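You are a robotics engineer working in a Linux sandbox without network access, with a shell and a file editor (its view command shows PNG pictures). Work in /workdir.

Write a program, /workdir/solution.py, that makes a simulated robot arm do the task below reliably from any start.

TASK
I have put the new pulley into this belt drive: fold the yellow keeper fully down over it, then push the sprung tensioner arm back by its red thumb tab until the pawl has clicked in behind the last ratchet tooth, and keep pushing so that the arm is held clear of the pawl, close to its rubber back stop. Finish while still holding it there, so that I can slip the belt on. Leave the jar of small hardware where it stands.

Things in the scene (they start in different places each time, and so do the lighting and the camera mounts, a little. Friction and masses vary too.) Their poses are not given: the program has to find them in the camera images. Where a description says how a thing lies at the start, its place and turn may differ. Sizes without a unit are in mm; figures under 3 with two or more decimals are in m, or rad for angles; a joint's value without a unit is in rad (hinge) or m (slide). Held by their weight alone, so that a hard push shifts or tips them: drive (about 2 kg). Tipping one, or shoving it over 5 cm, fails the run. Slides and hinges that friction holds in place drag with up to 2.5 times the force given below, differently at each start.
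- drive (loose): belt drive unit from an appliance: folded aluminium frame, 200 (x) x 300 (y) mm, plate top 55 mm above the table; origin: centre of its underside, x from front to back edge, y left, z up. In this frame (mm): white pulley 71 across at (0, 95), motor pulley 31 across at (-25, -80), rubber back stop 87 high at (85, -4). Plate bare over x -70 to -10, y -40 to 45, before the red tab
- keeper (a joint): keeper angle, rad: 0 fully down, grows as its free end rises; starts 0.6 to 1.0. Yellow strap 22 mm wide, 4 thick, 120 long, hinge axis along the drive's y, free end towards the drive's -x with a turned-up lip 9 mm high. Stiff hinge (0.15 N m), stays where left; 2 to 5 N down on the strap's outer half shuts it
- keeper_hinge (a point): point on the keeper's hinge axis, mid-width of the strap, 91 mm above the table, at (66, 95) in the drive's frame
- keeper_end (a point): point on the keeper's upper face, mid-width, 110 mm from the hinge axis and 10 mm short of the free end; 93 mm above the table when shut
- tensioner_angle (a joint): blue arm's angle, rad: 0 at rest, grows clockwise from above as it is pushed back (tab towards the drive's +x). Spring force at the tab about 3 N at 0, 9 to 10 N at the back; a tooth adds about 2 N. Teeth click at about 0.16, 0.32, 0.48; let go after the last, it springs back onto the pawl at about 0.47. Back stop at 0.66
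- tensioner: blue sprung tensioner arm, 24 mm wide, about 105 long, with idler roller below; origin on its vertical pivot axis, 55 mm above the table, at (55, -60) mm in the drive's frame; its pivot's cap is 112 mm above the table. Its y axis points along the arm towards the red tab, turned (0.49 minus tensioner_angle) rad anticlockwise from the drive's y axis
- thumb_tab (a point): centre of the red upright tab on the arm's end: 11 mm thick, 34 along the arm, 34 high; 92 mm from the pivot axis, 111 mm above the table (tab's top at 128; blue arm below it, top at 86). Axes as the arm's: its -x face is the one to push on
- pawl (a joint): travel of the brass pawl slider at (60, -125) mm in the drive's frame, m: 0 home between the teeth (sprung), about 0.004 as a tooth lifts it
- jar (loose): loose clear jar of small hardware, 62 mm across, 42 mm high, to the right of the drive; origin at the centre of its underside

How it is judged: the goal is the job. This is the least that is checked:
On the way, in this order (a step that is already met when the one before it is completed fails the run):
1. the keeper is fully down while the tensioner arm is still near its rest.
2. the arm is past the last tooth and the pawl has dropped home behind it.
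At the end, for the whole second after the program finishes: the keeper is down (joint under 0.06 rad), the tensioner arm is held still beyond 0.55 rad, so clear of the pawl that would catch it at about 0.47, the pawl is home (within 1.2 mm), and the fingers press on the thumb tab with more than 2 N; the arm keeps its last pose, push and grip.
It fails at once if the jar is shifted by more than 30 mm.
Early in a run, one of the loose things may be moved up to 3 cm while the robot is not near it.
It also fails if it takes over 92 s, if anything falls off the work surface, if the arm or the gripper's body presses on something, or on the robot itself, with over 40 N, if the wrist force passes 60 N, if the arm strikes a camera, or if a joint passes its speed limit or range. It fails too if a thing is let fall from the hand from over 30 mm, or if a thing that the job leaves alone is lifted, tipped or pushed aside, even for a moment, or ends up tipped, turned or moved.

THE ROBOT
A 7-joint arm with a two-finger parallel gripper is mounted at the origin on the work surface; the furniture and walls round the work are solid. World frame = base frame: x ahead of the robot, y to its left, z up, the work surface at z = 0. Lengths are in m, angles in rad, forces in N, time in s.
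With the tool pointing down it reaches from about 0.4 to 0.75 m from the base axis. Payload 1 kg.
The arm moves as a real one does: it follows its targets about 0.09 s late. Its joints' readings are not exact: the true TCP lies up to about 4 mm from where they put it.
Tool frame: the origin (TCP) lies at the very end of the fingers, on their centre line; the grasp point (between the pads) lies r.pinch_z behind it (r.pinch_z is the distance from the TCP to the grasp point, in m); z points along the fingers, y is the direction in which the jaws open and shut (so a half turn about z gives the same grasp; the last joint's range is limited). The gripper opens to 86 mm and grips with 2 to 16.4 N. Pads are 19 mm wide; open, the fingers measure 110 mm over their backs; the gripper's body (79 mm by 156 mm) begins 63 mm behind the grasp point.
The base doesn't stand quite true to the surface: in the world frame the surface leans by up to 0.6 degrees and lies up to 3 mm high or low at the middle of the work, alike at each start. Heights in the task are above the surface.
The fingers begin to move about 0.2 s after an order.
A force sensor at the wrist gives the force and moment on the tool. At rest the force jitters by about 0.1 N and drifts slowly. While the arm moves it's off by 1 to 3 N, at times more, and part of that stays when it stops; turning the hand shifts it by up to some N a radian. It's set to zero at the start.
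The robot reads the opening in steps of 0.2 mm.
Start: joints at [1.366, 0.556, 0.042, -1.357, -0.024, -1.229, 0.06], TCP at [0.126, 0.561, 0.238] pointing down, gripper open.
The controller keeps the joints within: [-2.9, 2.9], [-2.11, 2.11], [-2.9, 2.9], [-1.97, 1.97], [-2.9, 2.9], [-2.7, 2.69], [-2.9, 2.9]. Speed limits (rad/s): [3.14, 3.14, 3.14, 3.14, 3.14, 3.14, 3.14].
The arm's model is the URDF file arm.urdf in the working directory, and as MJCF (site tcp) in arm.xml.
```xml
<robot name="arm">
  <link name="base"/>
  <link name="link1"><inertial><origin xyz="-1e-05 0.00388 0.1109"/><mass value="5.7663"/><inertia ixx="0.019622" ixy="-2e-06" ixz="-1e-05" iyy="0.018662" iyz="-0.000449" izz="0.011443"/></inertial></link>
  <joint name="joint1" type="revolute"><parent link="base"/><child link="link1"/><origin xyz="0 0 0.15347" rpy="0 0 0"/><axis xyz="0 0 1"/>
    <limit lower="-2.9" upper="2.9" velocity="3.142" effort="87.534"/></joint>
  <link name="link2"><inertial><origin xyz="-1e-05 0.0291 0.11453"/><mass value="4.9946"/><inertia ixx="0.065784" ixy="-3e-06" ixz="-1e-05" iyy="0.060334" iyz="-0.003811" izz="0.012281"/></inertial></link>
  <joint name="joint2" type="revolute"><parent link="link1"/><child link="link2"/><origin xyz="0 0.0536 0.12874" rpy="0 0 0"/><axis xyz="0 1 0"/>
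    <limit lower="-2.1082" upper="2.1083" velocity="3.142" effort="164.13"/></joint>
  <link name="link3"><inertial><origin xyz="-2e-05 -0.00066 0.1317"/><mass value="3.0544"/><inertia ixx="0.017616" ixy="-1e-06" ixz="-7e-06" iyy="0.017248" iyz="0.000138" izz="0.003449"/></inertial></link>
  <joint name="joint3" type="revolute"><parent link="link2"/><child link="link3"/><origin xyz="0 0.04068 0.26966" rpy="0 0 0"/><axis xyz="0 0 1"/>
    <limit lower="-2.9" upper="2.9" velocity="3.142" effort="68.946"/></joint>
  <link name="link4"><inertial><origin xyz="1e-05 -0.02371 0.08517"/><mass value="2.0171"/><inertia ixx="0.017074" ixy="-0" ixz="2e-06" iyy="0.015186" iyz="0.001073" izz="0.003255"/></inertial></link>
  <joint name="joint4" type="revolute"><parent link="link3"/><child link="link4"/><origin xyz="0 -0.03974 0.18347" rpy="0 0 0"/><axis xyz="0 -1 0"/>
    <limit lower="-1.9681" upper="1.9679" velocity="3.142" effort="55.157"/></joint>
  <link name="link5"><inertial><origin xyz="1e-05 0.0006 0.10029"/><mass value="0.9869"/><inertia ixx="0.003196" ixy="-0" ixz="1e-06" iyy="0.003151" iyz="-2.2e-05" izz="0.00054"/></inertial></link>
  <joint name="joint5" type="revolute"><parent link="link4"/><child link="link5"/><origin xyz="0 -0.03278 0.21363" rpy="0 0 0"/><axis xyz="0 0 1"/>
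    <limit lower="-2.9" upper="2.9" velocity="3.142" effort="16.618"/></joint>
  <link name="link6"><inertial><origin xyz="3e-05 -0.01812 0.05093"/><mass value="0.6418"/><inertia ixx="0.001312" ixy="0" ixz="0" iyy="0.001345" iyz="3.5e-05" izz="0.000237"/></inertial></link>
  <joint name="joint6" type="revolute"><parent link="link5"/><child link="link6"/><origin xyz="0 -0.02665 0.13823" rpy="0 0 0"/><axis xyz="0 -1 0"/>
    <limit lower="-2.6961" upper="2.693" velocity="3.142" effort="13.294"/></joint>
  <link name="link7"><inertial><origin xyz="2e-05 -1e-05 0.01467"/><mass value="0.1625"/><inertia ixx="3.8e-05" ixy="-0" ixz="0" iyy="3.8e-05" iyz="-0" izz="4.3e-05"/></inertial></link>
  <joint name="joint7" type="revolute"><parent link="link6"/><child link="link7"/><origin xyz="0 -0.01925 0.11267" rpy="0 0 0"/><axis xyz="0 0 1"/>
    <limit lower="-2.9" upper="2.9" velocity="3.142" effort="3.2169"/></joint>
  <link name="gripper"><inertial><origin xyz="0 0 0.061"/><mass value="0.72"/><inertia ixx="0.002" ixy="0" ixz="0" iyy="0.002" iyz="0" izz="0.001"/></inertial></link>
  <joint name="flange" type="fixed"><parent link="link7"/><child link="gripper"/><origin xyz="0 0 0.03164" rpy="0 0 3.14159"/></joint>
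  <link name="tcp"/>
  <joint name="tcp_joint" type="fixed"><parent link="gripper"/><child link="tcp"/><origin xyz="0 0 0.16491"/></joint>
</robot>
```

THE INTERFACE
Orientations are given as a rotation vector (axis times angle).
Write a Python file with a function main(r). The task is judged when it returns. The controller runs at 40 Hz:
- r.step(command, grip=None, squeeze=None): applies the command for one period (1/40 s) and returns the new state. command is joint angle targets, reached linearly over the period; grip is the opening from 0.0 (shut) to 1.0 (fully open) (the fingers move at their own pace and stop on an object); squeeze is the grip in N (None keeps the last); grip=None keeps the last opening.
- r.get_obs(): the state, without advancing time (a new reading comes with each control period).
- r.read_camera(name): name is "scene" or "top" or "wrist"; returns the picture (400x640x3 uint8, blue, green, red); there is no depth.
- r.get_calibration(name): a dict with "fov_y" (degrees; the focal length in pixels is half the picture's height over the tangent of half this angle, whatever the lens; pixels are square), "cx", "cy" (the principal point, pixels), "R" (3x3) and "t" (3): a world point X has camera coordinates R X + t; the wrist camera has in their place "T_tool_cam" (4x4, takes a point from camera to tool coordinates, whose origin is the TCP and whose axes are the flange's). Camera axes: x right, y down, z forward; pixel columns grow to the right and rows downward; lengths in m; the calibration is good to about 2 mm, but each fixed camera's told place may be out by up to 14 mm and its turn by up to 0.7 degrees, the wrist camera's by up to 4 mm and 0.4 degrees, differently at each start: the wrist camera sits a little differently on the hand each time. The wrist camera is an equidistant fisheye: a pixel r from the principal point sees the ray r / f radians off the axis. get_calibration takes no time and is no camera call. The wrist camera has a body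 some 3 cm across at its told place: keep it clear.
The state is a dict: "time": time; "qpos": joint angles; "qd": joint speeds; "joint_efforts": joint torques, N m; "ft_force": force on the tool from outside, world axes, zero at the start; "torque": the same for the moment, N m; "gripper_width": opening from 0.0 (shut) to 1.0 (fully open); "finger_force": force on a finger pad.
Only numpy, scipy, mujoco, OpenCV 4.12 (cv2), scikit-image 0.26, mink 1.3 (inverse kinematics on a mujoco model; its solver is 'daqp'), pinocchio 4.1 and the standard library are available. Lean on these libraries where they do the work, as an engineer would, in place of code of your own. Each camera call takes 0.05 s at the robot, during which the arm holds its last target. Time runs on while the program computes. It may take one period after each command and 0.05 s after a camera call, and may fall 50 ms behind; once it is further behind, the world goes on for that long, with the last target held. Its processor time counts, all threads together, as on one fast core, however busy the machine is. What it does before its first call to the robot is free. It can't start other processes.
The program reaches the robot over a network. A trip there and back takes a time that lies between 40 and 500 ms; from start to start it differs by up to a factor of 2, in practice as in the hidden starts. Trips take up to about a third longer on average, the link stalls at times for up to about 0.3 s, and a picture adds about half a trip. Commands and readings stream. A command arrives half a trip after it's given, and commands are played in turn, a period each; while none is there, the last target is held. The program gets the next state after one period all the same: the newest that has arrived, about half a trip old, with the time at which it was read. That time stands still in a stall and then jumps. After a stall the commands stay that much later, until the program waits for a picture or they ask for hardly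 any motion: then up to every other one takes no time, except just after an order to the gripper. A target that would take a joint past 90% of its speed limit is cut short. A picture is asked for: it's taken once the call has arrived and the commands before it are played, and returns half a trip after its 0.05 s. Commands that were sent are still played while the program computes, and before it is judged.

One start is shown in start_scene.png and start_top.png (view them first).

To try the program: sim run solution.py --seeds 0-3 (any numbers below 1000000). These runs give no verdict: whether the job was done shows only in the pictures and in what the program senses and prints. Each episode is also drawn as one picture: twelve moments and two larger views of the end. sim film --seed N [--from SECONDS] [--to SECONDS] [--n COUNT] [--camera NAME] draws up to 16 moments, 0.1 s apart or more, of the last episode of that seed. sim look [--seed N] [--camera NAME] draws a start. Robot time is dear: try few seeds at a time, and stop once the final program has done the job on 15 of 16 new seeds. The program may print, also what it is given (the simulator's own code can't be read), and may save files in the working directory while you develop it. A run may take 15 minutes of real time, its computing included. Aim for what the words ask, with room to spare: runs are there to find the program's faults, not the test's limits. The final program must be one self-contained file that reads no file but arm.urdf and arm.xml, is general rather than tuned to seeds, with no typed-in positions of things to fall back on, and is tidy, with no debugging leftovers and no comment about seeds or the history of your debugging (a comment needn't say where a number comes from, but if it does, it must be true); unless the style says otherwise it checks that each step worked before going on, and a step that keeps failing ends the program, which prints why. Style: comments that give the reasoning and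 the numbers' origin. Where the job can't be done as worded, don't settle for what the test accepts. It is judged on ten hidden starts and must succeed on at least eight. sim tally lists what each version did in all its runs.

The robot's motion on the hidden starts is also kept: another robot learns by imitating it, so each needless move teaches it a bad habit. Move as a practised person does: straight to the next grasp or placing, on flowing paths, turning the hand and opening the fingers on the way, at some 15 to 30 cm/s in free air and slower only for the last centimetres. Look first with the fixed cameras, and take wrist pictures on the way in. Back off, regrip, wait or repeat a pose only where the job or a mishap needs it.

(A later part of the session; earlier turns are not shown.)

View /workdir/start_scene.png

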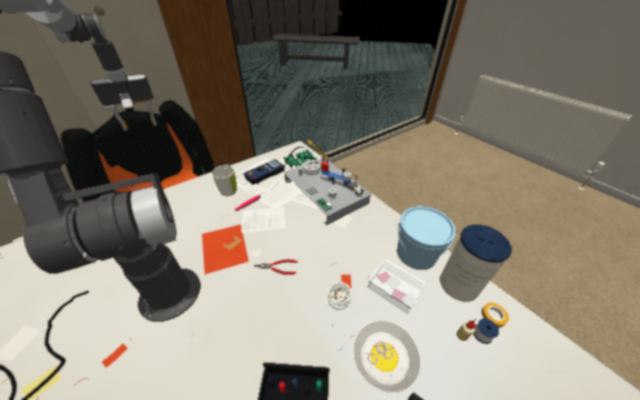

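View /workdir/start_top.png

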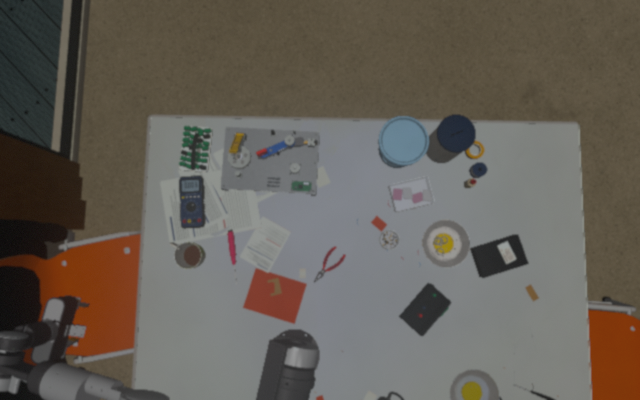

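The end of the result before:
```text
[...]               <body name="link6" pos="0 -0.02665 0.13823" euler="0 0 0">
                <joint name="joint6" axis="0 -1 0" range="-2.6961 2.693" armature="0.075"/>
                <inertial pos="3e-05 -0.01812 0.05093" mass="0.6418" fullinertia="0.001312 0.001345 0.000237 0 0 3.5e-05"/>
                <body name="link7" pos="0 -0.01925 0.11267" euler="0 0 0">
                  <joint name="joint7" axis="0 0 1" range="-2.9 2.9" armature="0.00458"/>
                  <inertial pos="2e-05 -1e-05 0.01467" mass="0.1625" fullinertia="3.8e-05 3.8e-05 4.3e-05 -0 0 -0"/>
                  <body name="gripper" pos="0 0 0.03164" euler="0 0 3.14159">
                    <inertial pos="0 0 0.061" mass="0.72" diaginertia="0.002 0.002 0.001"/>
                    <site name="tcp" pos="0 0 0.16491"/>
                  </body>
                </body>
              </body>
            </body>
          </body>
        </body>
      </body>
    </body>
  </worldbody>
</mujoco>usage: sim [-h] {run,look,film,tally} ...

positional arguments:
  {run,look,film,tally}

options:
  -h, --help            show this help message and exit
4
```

```bash
cd /workdir; sim run --help; sim look --help; sim film --help; sim tally; for s in 1 2 3; do sim look --seed $s; done; sim look --seed 1 --camera wrist; ls pics
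```

```text
usage: sim run [-h] [--seeds SEEDS] [--film] program

positional arguments:
  program

options:
  -h, --help     show this help message and exit
  --seeds SEEDS
  --film
usage: sim look [-h] [--seed SEED] [--camera CAMERA]

options:
  -h, --help       show this help message and exit
  --seed SEED
  --camera CAMERA
usage: sim film [-h] [--seed SEED] [--from START] [--to STOP] [--n N]
                [--camera CAMERA]

options:
  -h, --help       show this help message and exit
  --seed SEED
  --from START
  --to STOP
  --n N
  --camera CAMERA
no runs yet
picture: /workdir/pics/look_1.png
picture: /workdir/pics/look_2.png
picture: /workdir/pics/look_3.png
picture: /workdir/pics/look_4.png
look_1.png
look_2.png
look_3.png
look_4.png
```

View /workdir/pics/look_1.png

View /workdir/pics/look_2.png

View /workdir/pics/look_3.png

View /workdir/pics/look_4.png

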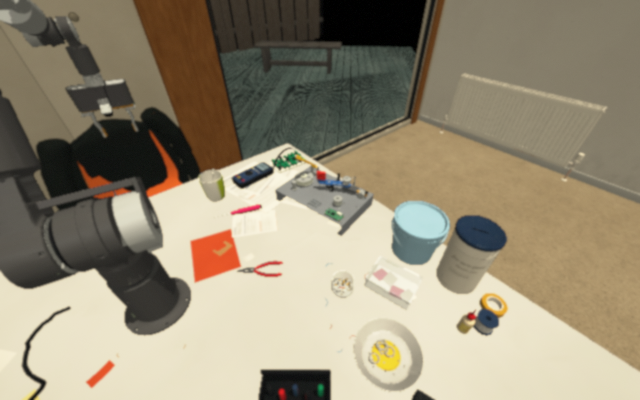

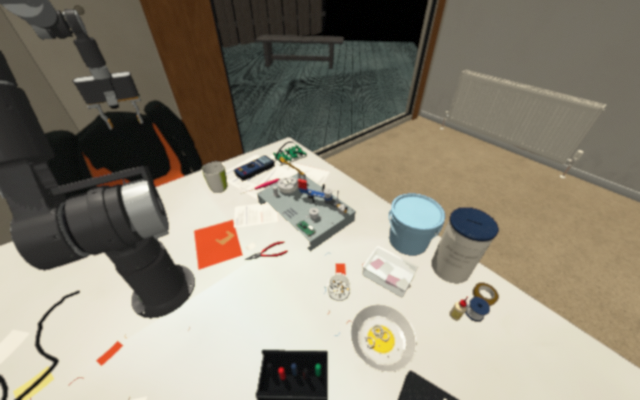

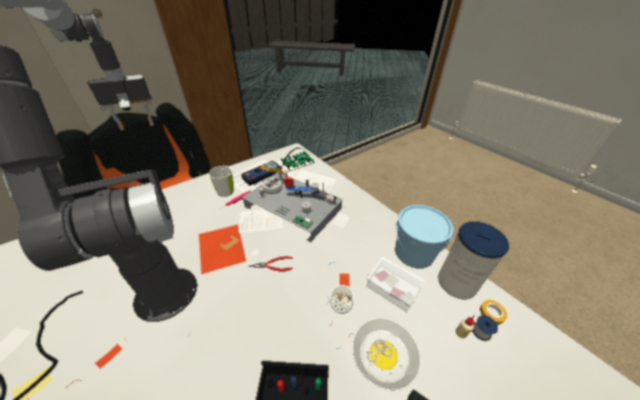

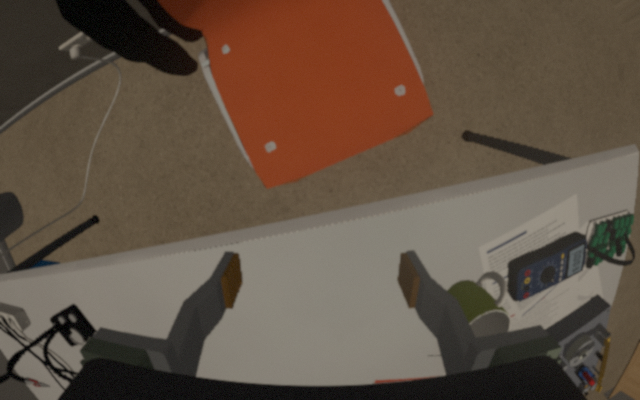

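```bash
cd /workdir; mkdir -p dev; for s in $(seq 1 16); do p=$(sim look --seed $s --camera top | awk '{print $2}'); cp $p dev/top_$s.png; done
cat > dev/probe0.py <<'E'
import numpy as np, cv2, time, pickle
def main(r):
    print(r.pinch_z, [a for a in dir(r) if not a.startswith('_')])
    for n in ['scene','top','wrist']: print(n, r.get_calibration(n))
    print(r.get_obs())
    for n in ['top','scene']:
        im=r.read_camera(n); print(r.get_obs()['time'])
    q=r.get_obs()['qpos']
    for i in range(8): print(r.step(q)['time'])
E
sim run dev/probe0.py --seeds 1
python3 -c "
import cv2,numpy as np
ims=[cv2.resize(cv2.imread(f'dev/top_{s}.png')[100:260,170:410],None,fx=2,fy=2,interpolation=cv2.INTER_CUBIC) for s in range(1,17)]
cv2.imwrite('dev/m.png',np.vstack([np.hstack(ims[i*4:i*4+4]) for i in range(4)]))"
```

View /workdir/dev/m.png

```text
seed 1: ran (2.57 s)
  peaks (forces smoothed over 0.04 s; joint_speed as a share of its limit): {'wrist_N': 0.13, 'joint_speed': 0.0}
  printed:
    0.0115 ['MotionError', 'get_calibration', 'get_obs', 'pinch_z', 'read_camera', 'step']
    scene {'fov_y': 72.5350987623866, 'cx': 322.7499262413564, 'cy': 197.7103239797637, 'R': array([[ 0.76147203, -0.64816093, -0.00691008],
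           [-0.42119897, -0.48667341, -0.7653368 ],
           [ 0.49269846,  0.58569309, -0.6435929 ]]), 't': array([-0.43423214,  0.28058364,  0.71247168])}
    top {'fov_y': 43.2428847218406, 'cx': 321.2461500683132, 'cy': 192.84173468209863, 'R': array([[-1.89418883e-02, -9.99820420e-01, -5.77124079e-04],
           [-9.95123234e-01,  1.89087802e-02, -9.68101560e-02],
           [ 9.68036835e-02, -1.25945758e-03, -9.95302698e-01]]), 't': array([-0.05444134,  0.47671862,  1.54564501])}
    wrist {'fov_y': 65.70646984690485, 'cx': 318.1876018081823, 'cy': 201.3914647037314, 'T_tool_cam': array([[ 1.12677746e-03, -9.51906577e-01, -3.06386354e-01,
             8.16251079e-02],
           [ 9.99998968e-01,  1.34568004e-03, -5.03238418e-04,
            -3.70205138e-03],
           [ 8.91333963e-04, -3.06385471e-01,  9.51907111e-01,
            -1.43767905e-01],
           [ 0.00000000e+00,  0.00000000e+00,  0.00000000e+00,
             1.00000000e+00]])}
    {'time': 0.0, 'qpos': array([ 1.36565462,  0.55588203,  0.04358342, -1.35715764, -0.02158955,
           -1.22935884,  0.06029418]), 'qd': array([-0.00744702, -0.00031275, -0.00090375,  0.00290333, -0.00203593,
            0.00160631,  0.00144589]), 'joint_efforts': array([-2.44118403e-01, -3.99737728e+01, -1.76044979e+00,  1.26036947e+01,
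           -6.13316317e-01,  3.03991799e-03,  2.36428883e-02]), 'ft_force': array([0., 0., 0.]), 'torque': array([ 0.00254127, -0.00581432,  0.00172022]), 'finger_force': 0.0, 'gripper_width': 1.0001636661211128}
    0.3333
    0.775
    0.8167
    0.8417
    0.8667
    0.8833
    0.9083
    0.9417
    0.9667
    0.9917
seed 1 drawn, picture: /workdir/pics/film_1_1.png
1 run
```

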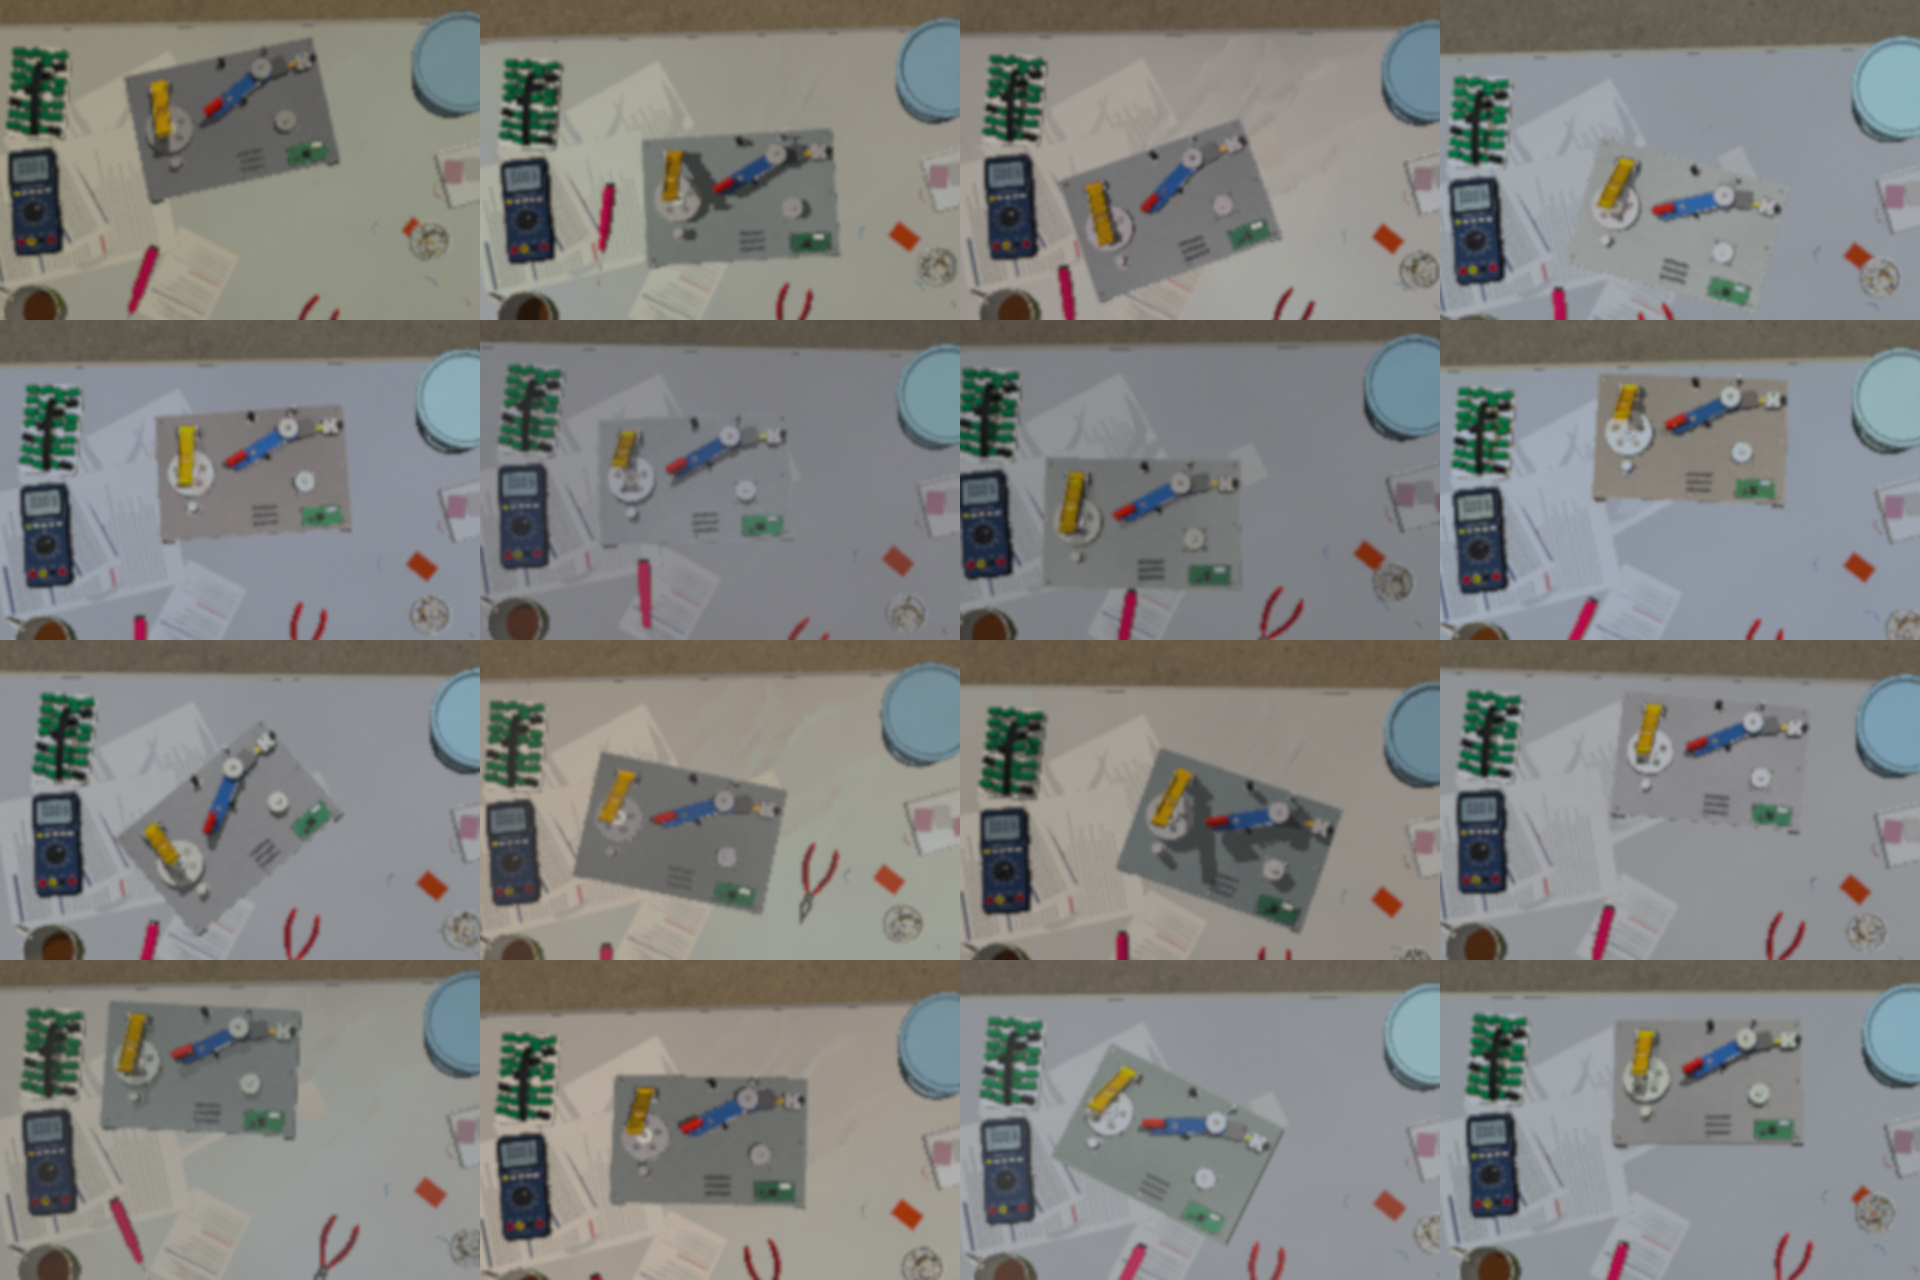

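```bash
cd /workdir; cat > dev/probe1.py <<'E'
import numpy as np, cv2, time, pickle, mujoco, mink, itertools
from scipy.spatial.transform import Rotation as Rot
def blobs(mask,lo,hi):
    n,l,s,c=cv2.connectedComponentsWithStats(mask.astype(np.uint8))
    return [c[i] for i in range(1,n) if lo<=s[i,4]<=hi]
def coarse(im,cal):
    hsv=cv2.cvtColor(im,cv2.COLOR_BGR2HSV);h,s,v=[hsv[...,i].astype(int) for i in range(3)]
    f=200/np.tan(np.radians(cal['fov_y'])/2);R=cal['R'];o=-R.T@cal['t']
    def bp(p,z):
        d=R.T@np.array([(p[0]-cal['cx'])/f,(p[1]-cal['cy'])/f,1]);return (o+d*(z-o[2])/d[2])[:2]
    Y=[bp(p,.134) for p in blobs((h>15)&(h<35)&(s>150)&(v>60),40,500)]
    B=[bp(p,.086) for p in blobs((h>100)&(h<120)&(s>130)&(v>60),40,400)]
    Rd=[bp(p,.12) for p in blobs(((h<8)|(h>170))&(s>130)&(v>50),12,200)]
    M=np.array([[.024,.095],[.032,-.017],[.0117,.0212]]);best=(9,)
    for t in itertools.product(Y,B,Rd):
        P=np.array(t);a=M-M.mean(0);b=P-P.mean(0)
        th=np.arctan2((a[:,0]*b[:,1]-a[:,1]*b[:,0]).sum(),(a*b).sum());Q=np.array([[np.cos(th),-np.sin(th)],[np.sin(th),np.cos(th)]])
        e=np.abs(a@Q.T-b).max()
        if e<best[0]:best=(e,P.mean(0)-Q@M.mean(0),th)
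    return best
def main(r):
    m=mujoco.MjModel.from_xml_path('arm.xml');cf=mink.Configuration(m)
    ft=mink.FrameTask('tcp','site',1,1);pt=mink.PostureTask(m,[0,0,.02,0,.02,0,0]);
    st=r.get_obs();q=st['qpos'].copy();cf.update(q);pt.set_target(q)
    T=cf.get_transform_frame_to_world('tcp','site');p=T.translation().copy();Rm=T.rotation().as_matrix();yaw=np.arctan2(Rm[1,0],Rm[0,0]);print(p,yaw,Rm)
    D={'cal':{n:r.get_calibration(n) for n in ['top','scene','wrist']},'top':r.read_camera('top'),'scene':r.read_camera('scene'),'w':[],'log':[]}
    e,o,th=coarse(D['top'],D['cal']['top']);print(e,o,th);D['coarse']=(o,th)
    Q=Rot.from_euler('z',th).as_matrix()
    def go(pd,y):
        nonlocal p,yaw
        p1=np.r_[o,0]+Q@np.array(pd)/1000;y1=th+y
        n=int(max(.6,np.linalg.norm(p1-p)/.2,abs(y1-yaw)/.8)*40)
        for i in range(1,n+1):
            u=i/n;u=u**3*(10-15*u+6*u*u)
            ft.set_target(mink.SE3.from_rotation_and_translation(mink.SO3.from_matrix(Rot.from_euler('xz',[np.pi,yaw+(y1-yaw)*u]).as_matrix()),p+(p1-p)*u))
            for k in range(2):cf.integrate_inplace(mink.solve_ik(cf,[ft,pt],1,'daqp',1e-6),1)
            s=r.step(cf.q.copy(),grip=0.);D['log'].append((cf.q.copy(),s))
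        p,yaw=p1,y1
        for i in range(5):s=r.step(cf.q.copy());D['log'].append((cf.q.copy(),s))
        im=r.read_camera('wrist');D['w'].append((im,r.get_obs(),cf.q.copy()))
    go((0,95,245),0);go((-20,0,245),0);go((-40,0,165),0);go((-40,-80,150),0);go((-40,-60,160),1.2)
    pickle.dump(D,open('dev/p1_%d.pkl'%int(D['cal']['top']['cx']*1000),'wb'))
E
python3 - <<'E'
import sys;sys.path.insert(0,'dev')
from probe1 import *
cal={'fov_y': 43.2428847218406, 'cx': 321.2461500683132, 'cy': 192.84173468209863, 'R': np.array([[-1.89418883e-02, -9.99820420e-01, -5.77124079e-04],[-9.95123234e-01,  1.89087802e-02, -9.68101560e-02],[ 9.68036835e-02, -1.25945758e-03, -9.95302698e-01]]), 't': np.array([-0.05444134,  0.47671862,  1.54564501])}
for s in range(1,17):print(s,coarse(cv2.imread(f'dev/top_{s}.png'),cal))
E
sim run dev/probe1.py --seeds 2; ls dev
```

```text
1 (np.float64(0.0005495435157751236), array([0.57885511, 0.04367133]), np.float64(0.19532189834972782))
2 (np.float64(0.003309092636541555), array([0.46041484, 0.00095091]), np.float64(0.0053932385182329))
3 (np.float64(0.002261628623953925), array([0.4401882 , 0.07735641]), np.float64(0.3411711923536594))
4 (np.float64(0.0009112906907309034), array([0.41826946, 0.03894477]), np.float64(-0.3459371501616609))
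5 (np.float64(0.0016011122538305625), array([0.52743129, 0.01039903]), np.float64(0.07904665306045637))
6 (np.float64(0.0044461797522645195), array([0.52089948, 0.07049596]), np.float64(-0.07168499301459294))
7 (np.float64(0.0012079424057019408), array([0.44985113, 0.11930829]), np.float64(-0.021269908273147564))
8 (np.float64(0.0015402435473581434), array([0.58008703, 0.01583044]), np.float64(-0.16534069389914793))
9 (np.float64(0.0014000317662588788), array([0.47699778, 0.05005983]), np.float64(0.6028638719091609))
10 (np.float64(0.003244294648449185), array([0.46826978, 0.08975966]), np.float64(-0.2390561825933394))
11 (np.float64(0.0020131416134361035), array([ 0.45646937, -0.01349564]), np.float64(-0.33352085468186277))
12 (np.float64(0.0015699209357267208), array([ 0.57432992, -0.01704877]), np.float64(-0.1338653866977151))
13 (np.float64(0.002319430116021837), array([0.59712779, 0.08944702]), np.float64(-0.01852186150516281))
14 (np.float64(0.0011217088270007135), array([0.48731105, 0.05139615]), np.float64(-0.10066745040313732))
15 (np.float64(0.0052717671211705425), array([0.48425053, 0.08116571]), np.float64(-0.5071977641895409))
16 (np.float64(0.002043351666721746), array([ 0.57363723, -0.01084687]), np.float64(-0.07972498241100355))
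seed 2: ran (11.62 s)
  peaks (forces smoothed over 0.04 s; joint_speed as a share of its limit): {'wrist_N': 1.84, 'joint_speed': 0.46}
  printed:
    [0.12515253 0.56116301 0.23819886] 1.3496526587252662 [[ 2.19345564e-01  9.75643636e-01 -2.64938441e-03]
     [ 9.75647143e-01 -2.19345903e-01  1.65407169e-04]
     [-4.19753163e-04 -2.62114566e-03 -9.99996477e-01]]
    0.004767965230339712 [ 4.93249831e-01 -2.67854419e-04] 0.0007480842840444373
seed 2 drawn, picture: /workdir/pics/film_2_2.png
1 run
m.png
p1_321246.pkl
probe0.py
probe1.py
top_1.png
top_10.png
top_11.png
top_12.png
top_13.png
top_14.png
top_15.png
top_16.png
top_2.png
top_3.png
top_4.png
top_5.png
top_6.png
top_7.png
top_8.png
top_9.png
```

```bash
cd /workdir; mv dev/p1_321246.pkl dev/p1_s2.pkl; python3 - <<'E'
import pickle,cv2,numpy as np
D=pickle.load(open('dev/p1_s2.pkl','rb'));print(D['cal'])
ims=[cv2.resize(w[0],None,fx=2.5,fy=2.5,interpolation=cv2.INTER_CUBIC) for w in D['w']]
for i,m in enumerate(ims):cv2.imwrite(f'dev/w{i}.png',m)
for w in D['w']:print(w[1]['time'],(w[1]['qpos']-w[2]).round(4),w[1]['ft_force'].round(2),w[1]['gripper_width'])
E
```

View /workdir/dev/w0.png

View /workdir/dev/w2.png

View /workdir/dev/w3.png

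View /workdir/dev/w4.png

View /workdir/pics/film_2_2.png

```text
{'top': {'fov_y': 43.2428847218406, 'cx': 321.2461500683132, 'cy': 192.84173468209863, 'R': array([[-0.03054465, -0.99950697, -0.00726919],
       [-0.99242464,  0.03119243, -0.11882917],
       [ 0.11899733,  0.00358453, -0.9928881 ]]), 't': array([-0.05129167,  0.50985003,  1.57333125])}, 'scene': {'fov_y': 72.5350987623866, 'cx': 322.7499262413564, 'cy': 197.7103239797637, 'R': array([[ 0.76591176, -0.64293288, -0.0040613 ],
       [-0.42219383, -0.49816614, -0.75735254],
       [ 0.48490365,  0.58177987, -0.6529936 ]]), 't': array([-0.42242801,  0.25466804,  0.74260613])}, 'wrist': {'fov_y': 65.70646984690485, 'cx': 318.1876018081823, 'cy': 201.3914647037314, 'T_tool_cam': array([[ 1.12677746e-03, -9.51906577e-01, -3.06386354e-01,
         8.16215174e-02],
       [ 9.99998968e-01,  1.34568004e-03, -5.03238418e-04,
        -3.70898145e-03],
       [ 8.91333963e-04, -3.06385471e-01,  9.51907111e-01,
        -1.43768917e-01],
       [ 0.00000000e+00,  0.00000000e+00,  0.00000000e+00,
         1.00000000e+00]])}}
4.4083 [ 0.0006 -0.0002 -0.0014 -0.0002 -0.0006  0.      0.    ] [-1.38 -0.7   0.19] 0.004535889642272621
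5.65 [-0.001   0.0014  0.001   0.0012  0.0006 -0.0005  0.0004] [-1.41 -0.1  -0.26] 0.004535889642272621
6.8583 [-0.0001 -0.0028  0.0027  0.0008  0.0011  0.     -0.0009] [-1.11 -0.61  0.25] 0.004535889642272621
8.0917 [ 0.002   0.0006 -0.0008 -0.0018 -0.0001  0.0002  0.0003] [-1.46 -0.21  0.48] 0.004535889642272621
10.1833 [-0.0011  0.0009 -0.0017 -0.0002 -0.0013  0.0006 -0.0001] [-0.26 -0.49 -0.12] 0.004535889642272621
```

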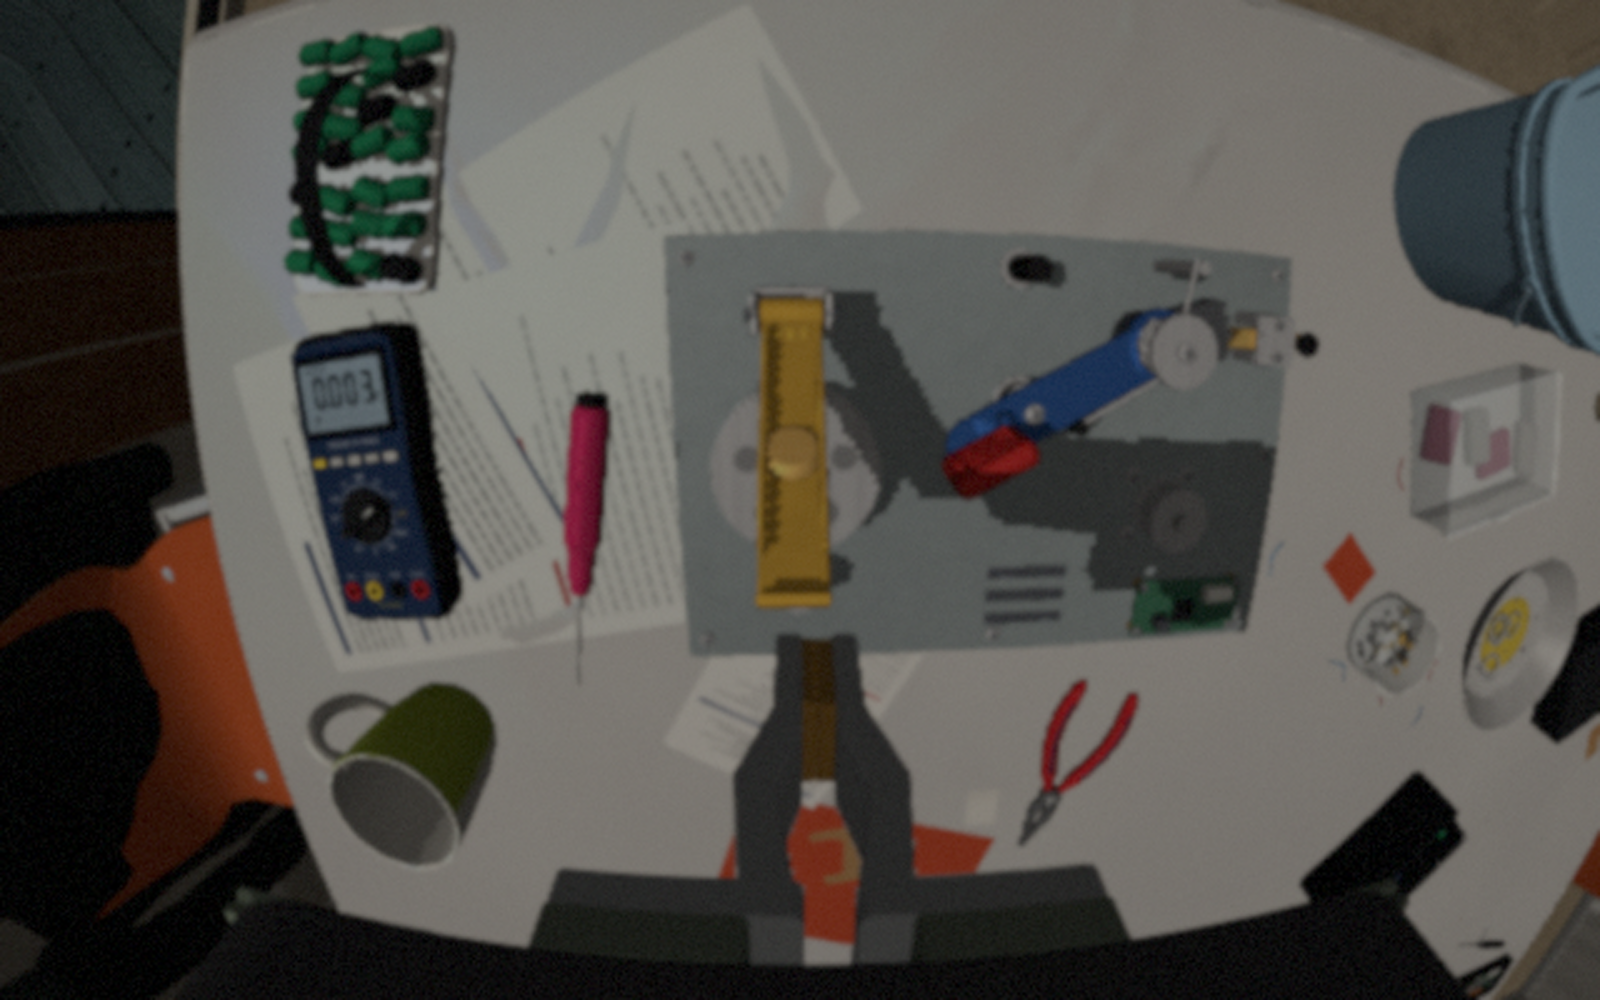

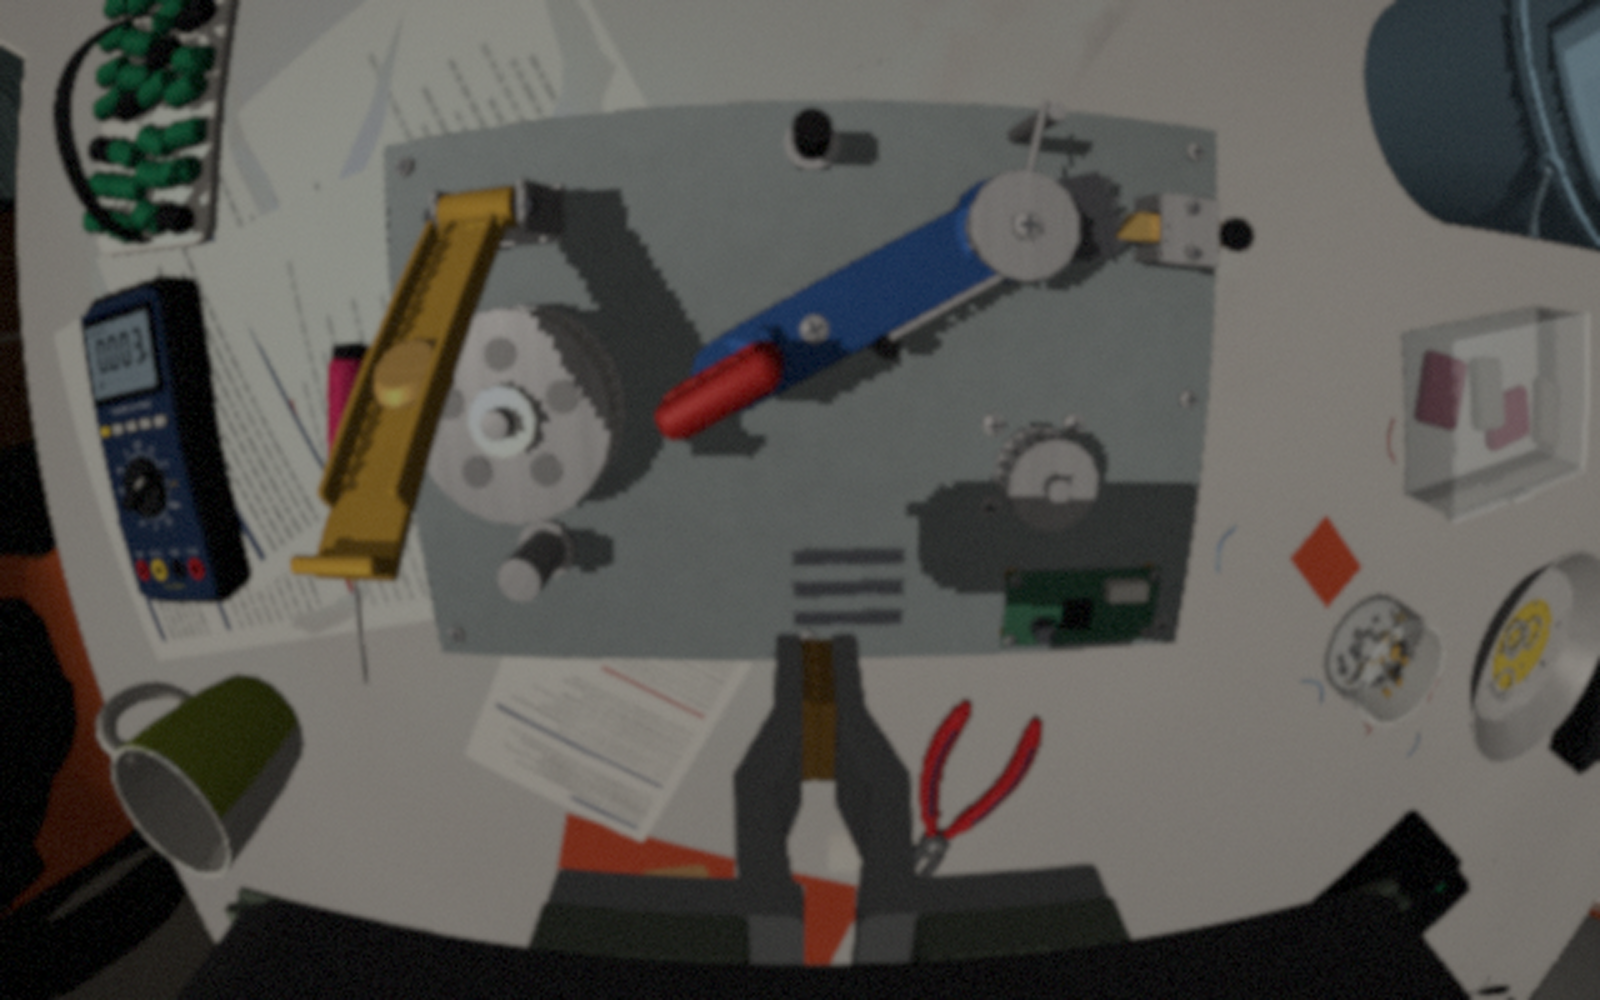

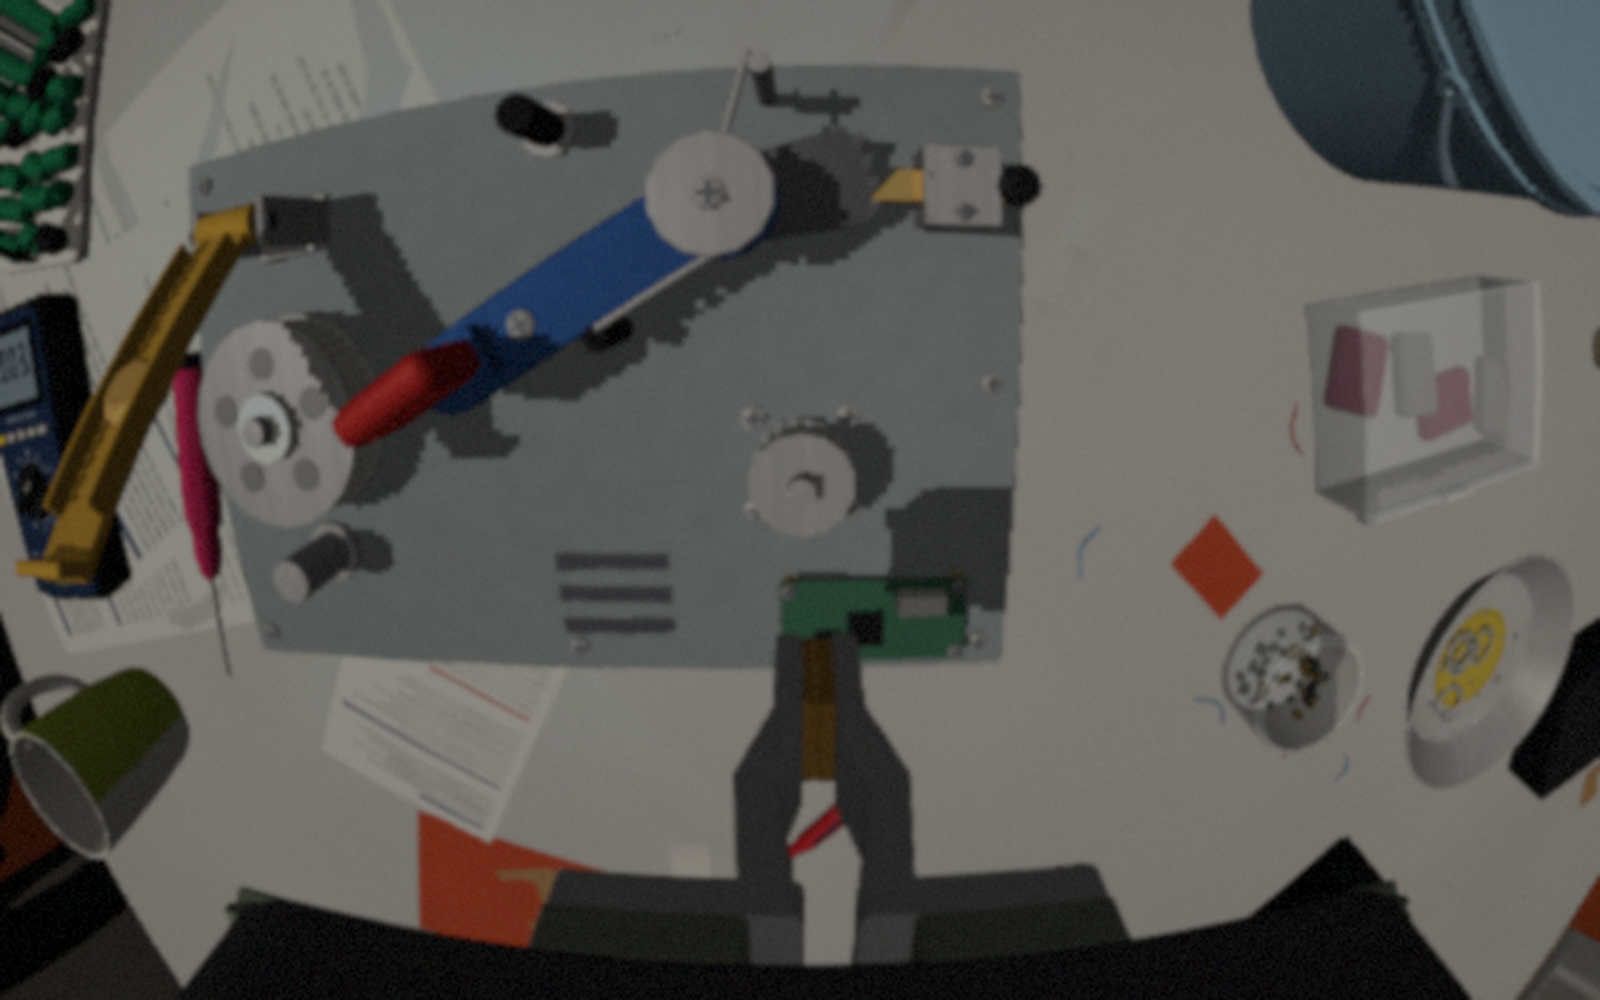

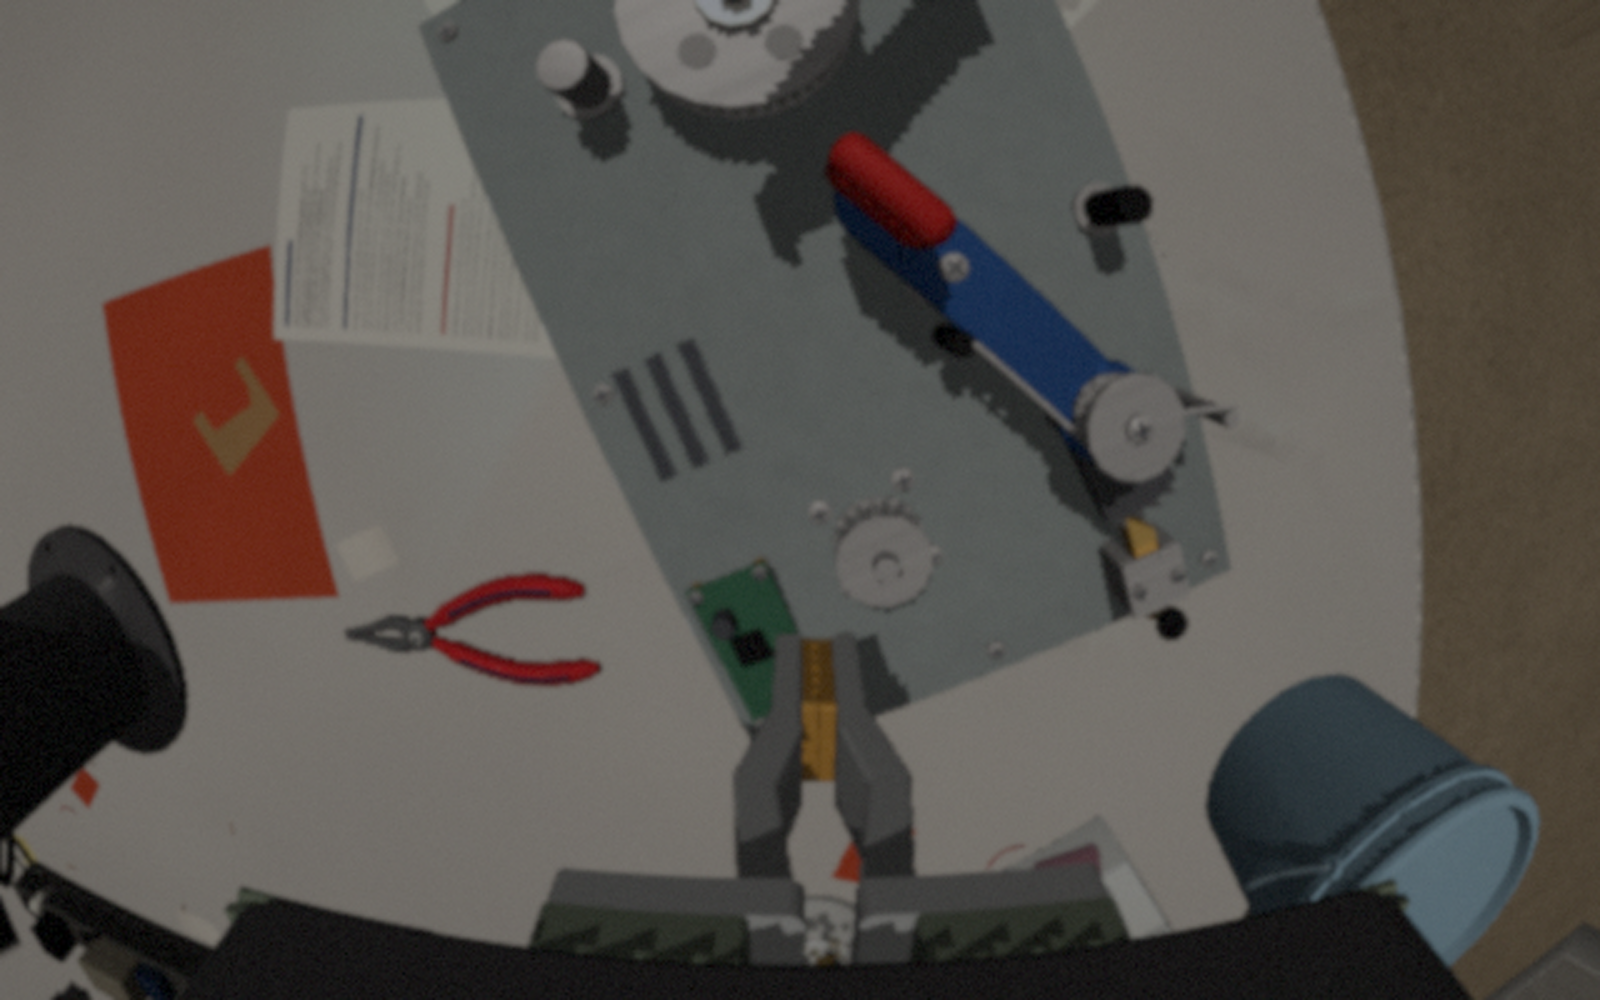

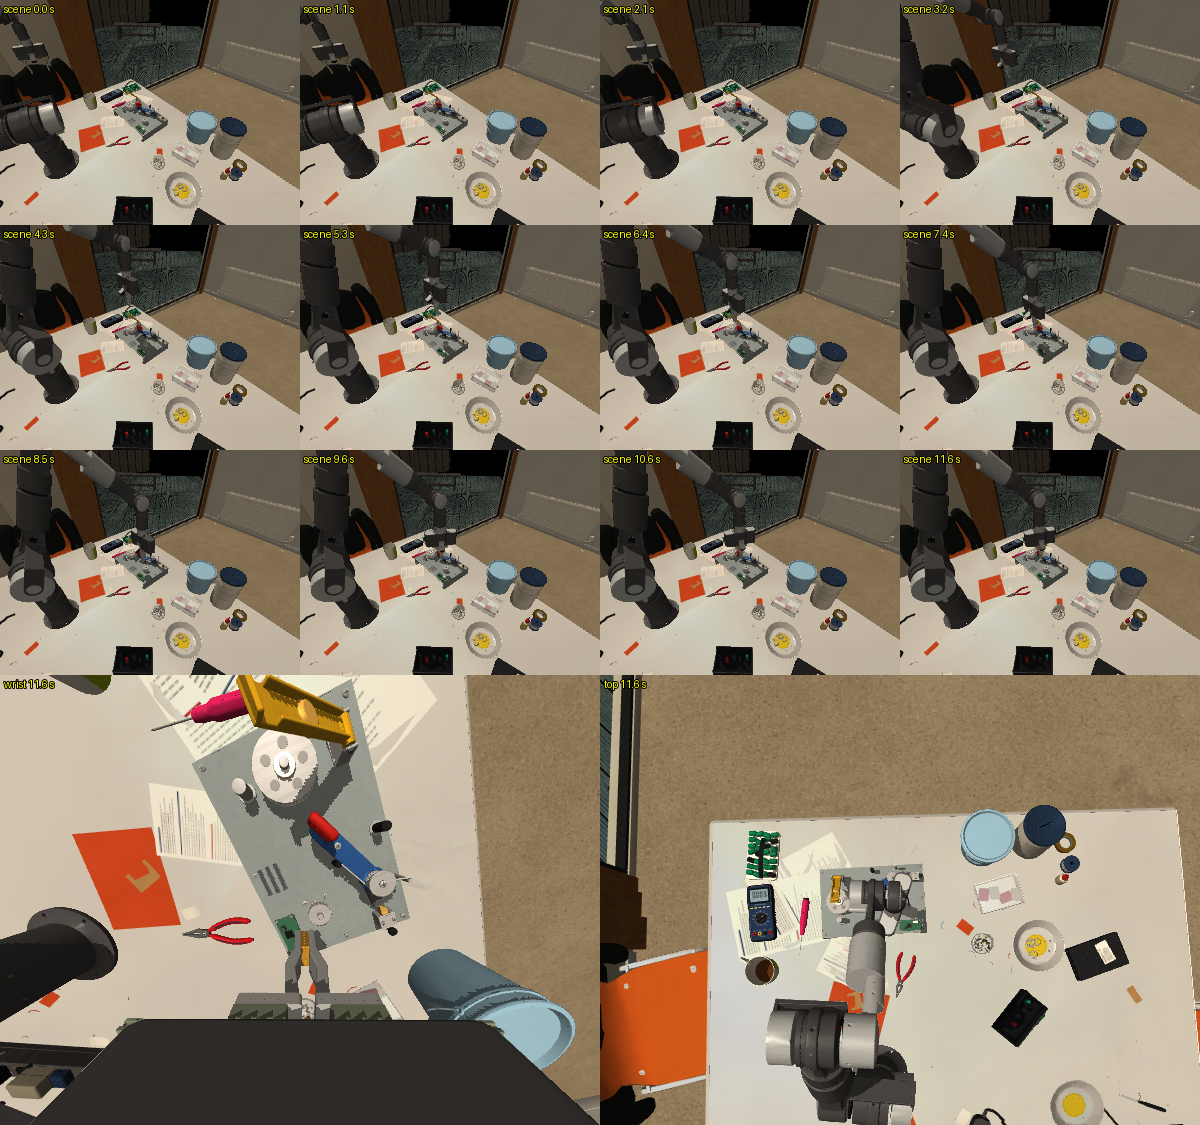

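```bash
cd /workdir; cat > dev/vis.py <<'E'
import numpy as np, cv2, pickle, mujoco, itertools
from scipy.spatial.transform import Rotation as Rot
from scipy.optimize import least_squares
from skimage.measure import find_contours
m=mujoco.MjModel.from_xml_path('arm.xml');d=mujoco.MjData(m)
def fk(q):
    d.qpos[:]=q;mujoco.mj_kinematics(m,d);T=np.eye(4);T[:3,:3]=d.site_xmat[0].reshape(3,3);T[:3,3]=d.site_xpos[0];return T
def proj(cal,X):
    f=200/np.tan(np.radians(cal['fov_y'])/2);r=np.hypot(X[...,0],X[...,1])+1e-12;k=f*np.arctan2(r,X[...,2])/r
    return np.stack([cal['cx']+k*X[...,0],cal['cy']+k*X[...,1]],-1)
def rays(cal,p):
    f=200/np.tan(np.radians(cal['fov_y'])/2);v=(np.atleast_2d(p)-[cal['cx'],cal['cy']])/f;t=np.linalg.norm(v,axis=1,keepdims=True)
    return np.hstack([v*np.sin(t)/t,np.cos(t)])
E
python3 - <<'E'
import sys;sys.path.insert(0,'dev')
from vis import *
D=pickle.load(open('dev/p1_s2.pkl','rb'));cal=D['cal']['wrist']
Ts=[fk(w[1]['qpos'])@cal['T_tool_cam'] for w in D['w']]
def tri(obs):
    A=np.zeros((3,3));b=np.zeros(3);L=[]
    for i,p in obs.items():
        v=Ts[i][:3,:3]@rays(cal,(np.array(p)+.5)/2.5-.5)[0];P=np.eye(3)-np.outer(v,v);A+=P;b+=P@Ts[i][:3,3];L.append((P,Ts[i][:3,3]))
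    X=np.linalg.solve(A,b);return (X*1000).round(1),[round(np.linalg.norm(P@(X-o))*1000,1) for P,o in L]
for n,o in dict(cap={0:(1188,353),2:(1029,225),3:(711,192),4:(1139,428)},c1={0:(665,237),2:(385,146),3:(190,168)},c2={0:(1291,258),2:(1216,131),3:(1019,72),4:(1230,570)},c3={0:(692,655),2:(442,652),3:(265,648),4:(419,24)},knob={0:(1306,344),2:(1236,234),3:(1019,185),4:(1171,623)},screw={0:(1035,413),2:(814,327),3:(519,323),4:(955,266)},post={2:(519,580),3:(290,582),4:(562,64)},pcb={0:(1135,577),2:(1006,570),3:(781,577),4:(763,560)},boss={0:(792,450),2:(402,368),3:(122,392)}).items():print(n,tri(o))
T=cal['T_tool_cam']
for p in [(819,640),(819,702),(819,779),(778,636),(857,636)]:
    v=T[:3,:3]@rays(cal,(np.array(p)+.5)/2.5-.5)[0];print(p,(T[:3,3]+v*(-T[2,3])/v[2])*1000,(T[:3,3]+v*(.0095-T[0,3])/v[0])*1000)
im=D['w'][2][0];hsv=cv2.cvtColor(im,cv2.COLOR_BGR2HSV)
for n,p in dict(y=(450,300),y2=(360,520),r=(720,390),b=(900,290),b2=(770,330),g=(1100,620),pad=(819,670),pad2=(819,740),plate=(700,550),fing=(790,680),brass=(1145,226),screwd=(345,400)).items():print(n,im[int(p[1]/2.5),int(p[0]/2.5)],hsv[int(p[1]/2.5),int(p[0]/2.5)])
E
```

```text
cap (array([549.3, -55. , 112.7]), [np.float64(1.4), np.float64(1.2), np.float64(1.8), np.float64(1.1)])
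c1 (array([588. , 153.7,  53.7]), [np.float64(1.1), np.float64(1.2), np.float64(1.8)])
c2 (array([ 594.7, -141.6,   59.9]), [np.float64(1.2), np.float64(1.7), np.float64(1.9), np.float64(1.0)])
c3 (array([391.3, 148.6,  55.4]), [np.float64(1.7), np.float64(0.7), np.float64(1.3), np.float64(0.9)])
knob (array([ 555.5, -133.2,   88.7]), [np.float64(1.4), np.float64(1.5), np.float64(1.9), np.float64(1.1)])
screw (array([5.187e+02, 3.000e-01, 8.980e+01]), [np.float64(1.5), np.float64(0.9), np.float64(1.3), np.float64(1.0)])
post (array([440. ,  94.7,  90.6]), [np.float64(0.7), np.float64(0.6), np.float64(0.1)])
pcb (array([432.2, -70.7,  59.8]), [np.float64(1.2), np.float64(1.1), np.float64(1.3), np.float64(1.5)])
boss (array([515.7,  98.7, 145.3]), [np.float64(1.0), np.float64(1.0), np.float64(0.9)])
(819, 640) [5.53456975e+00 1.01136546e+00 2.77555756e-14] [ 9.5         0.76535472 -7.49281751]
(819, 702) [-9.89335947  1.22734405  0.        ] [  9.5          0.18126347 -30.46676546]
(819, 779) [-31.42411605   1.56054863   0.        ] [  9.5         -0.34709569 -52.04637868]
(778, 636) [ 6.47261688 -7.55202071  0.        ] [ 9.5        -7.39720338 -5.79174932]
(857, 636) [6.44083114 8.9476448  0.        ] [ 9.5         8.43263544 -5.85008485]
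y [ 31  89 117] [ 20 187 117]
y2 [ 32  88 116] [ 20 185 116]
r [ 39  42 136] [  1 182 136]
b [86 53 32] [108 160  86]
b2 [57 31 20] [111 166  57]
g [19 23  7] [ 83 177  23]
pad [17 32 47] [ 15 163  47]
pad2 [19 40 57] [ 17 170  57]
plate [88 90 87] [70  8 90]
fing [39 39 40] [ 0  6 40]
brass [ 57 100 124] [ 19 138 124]
screwd [ 40  39 106] [  0 161 106]
```

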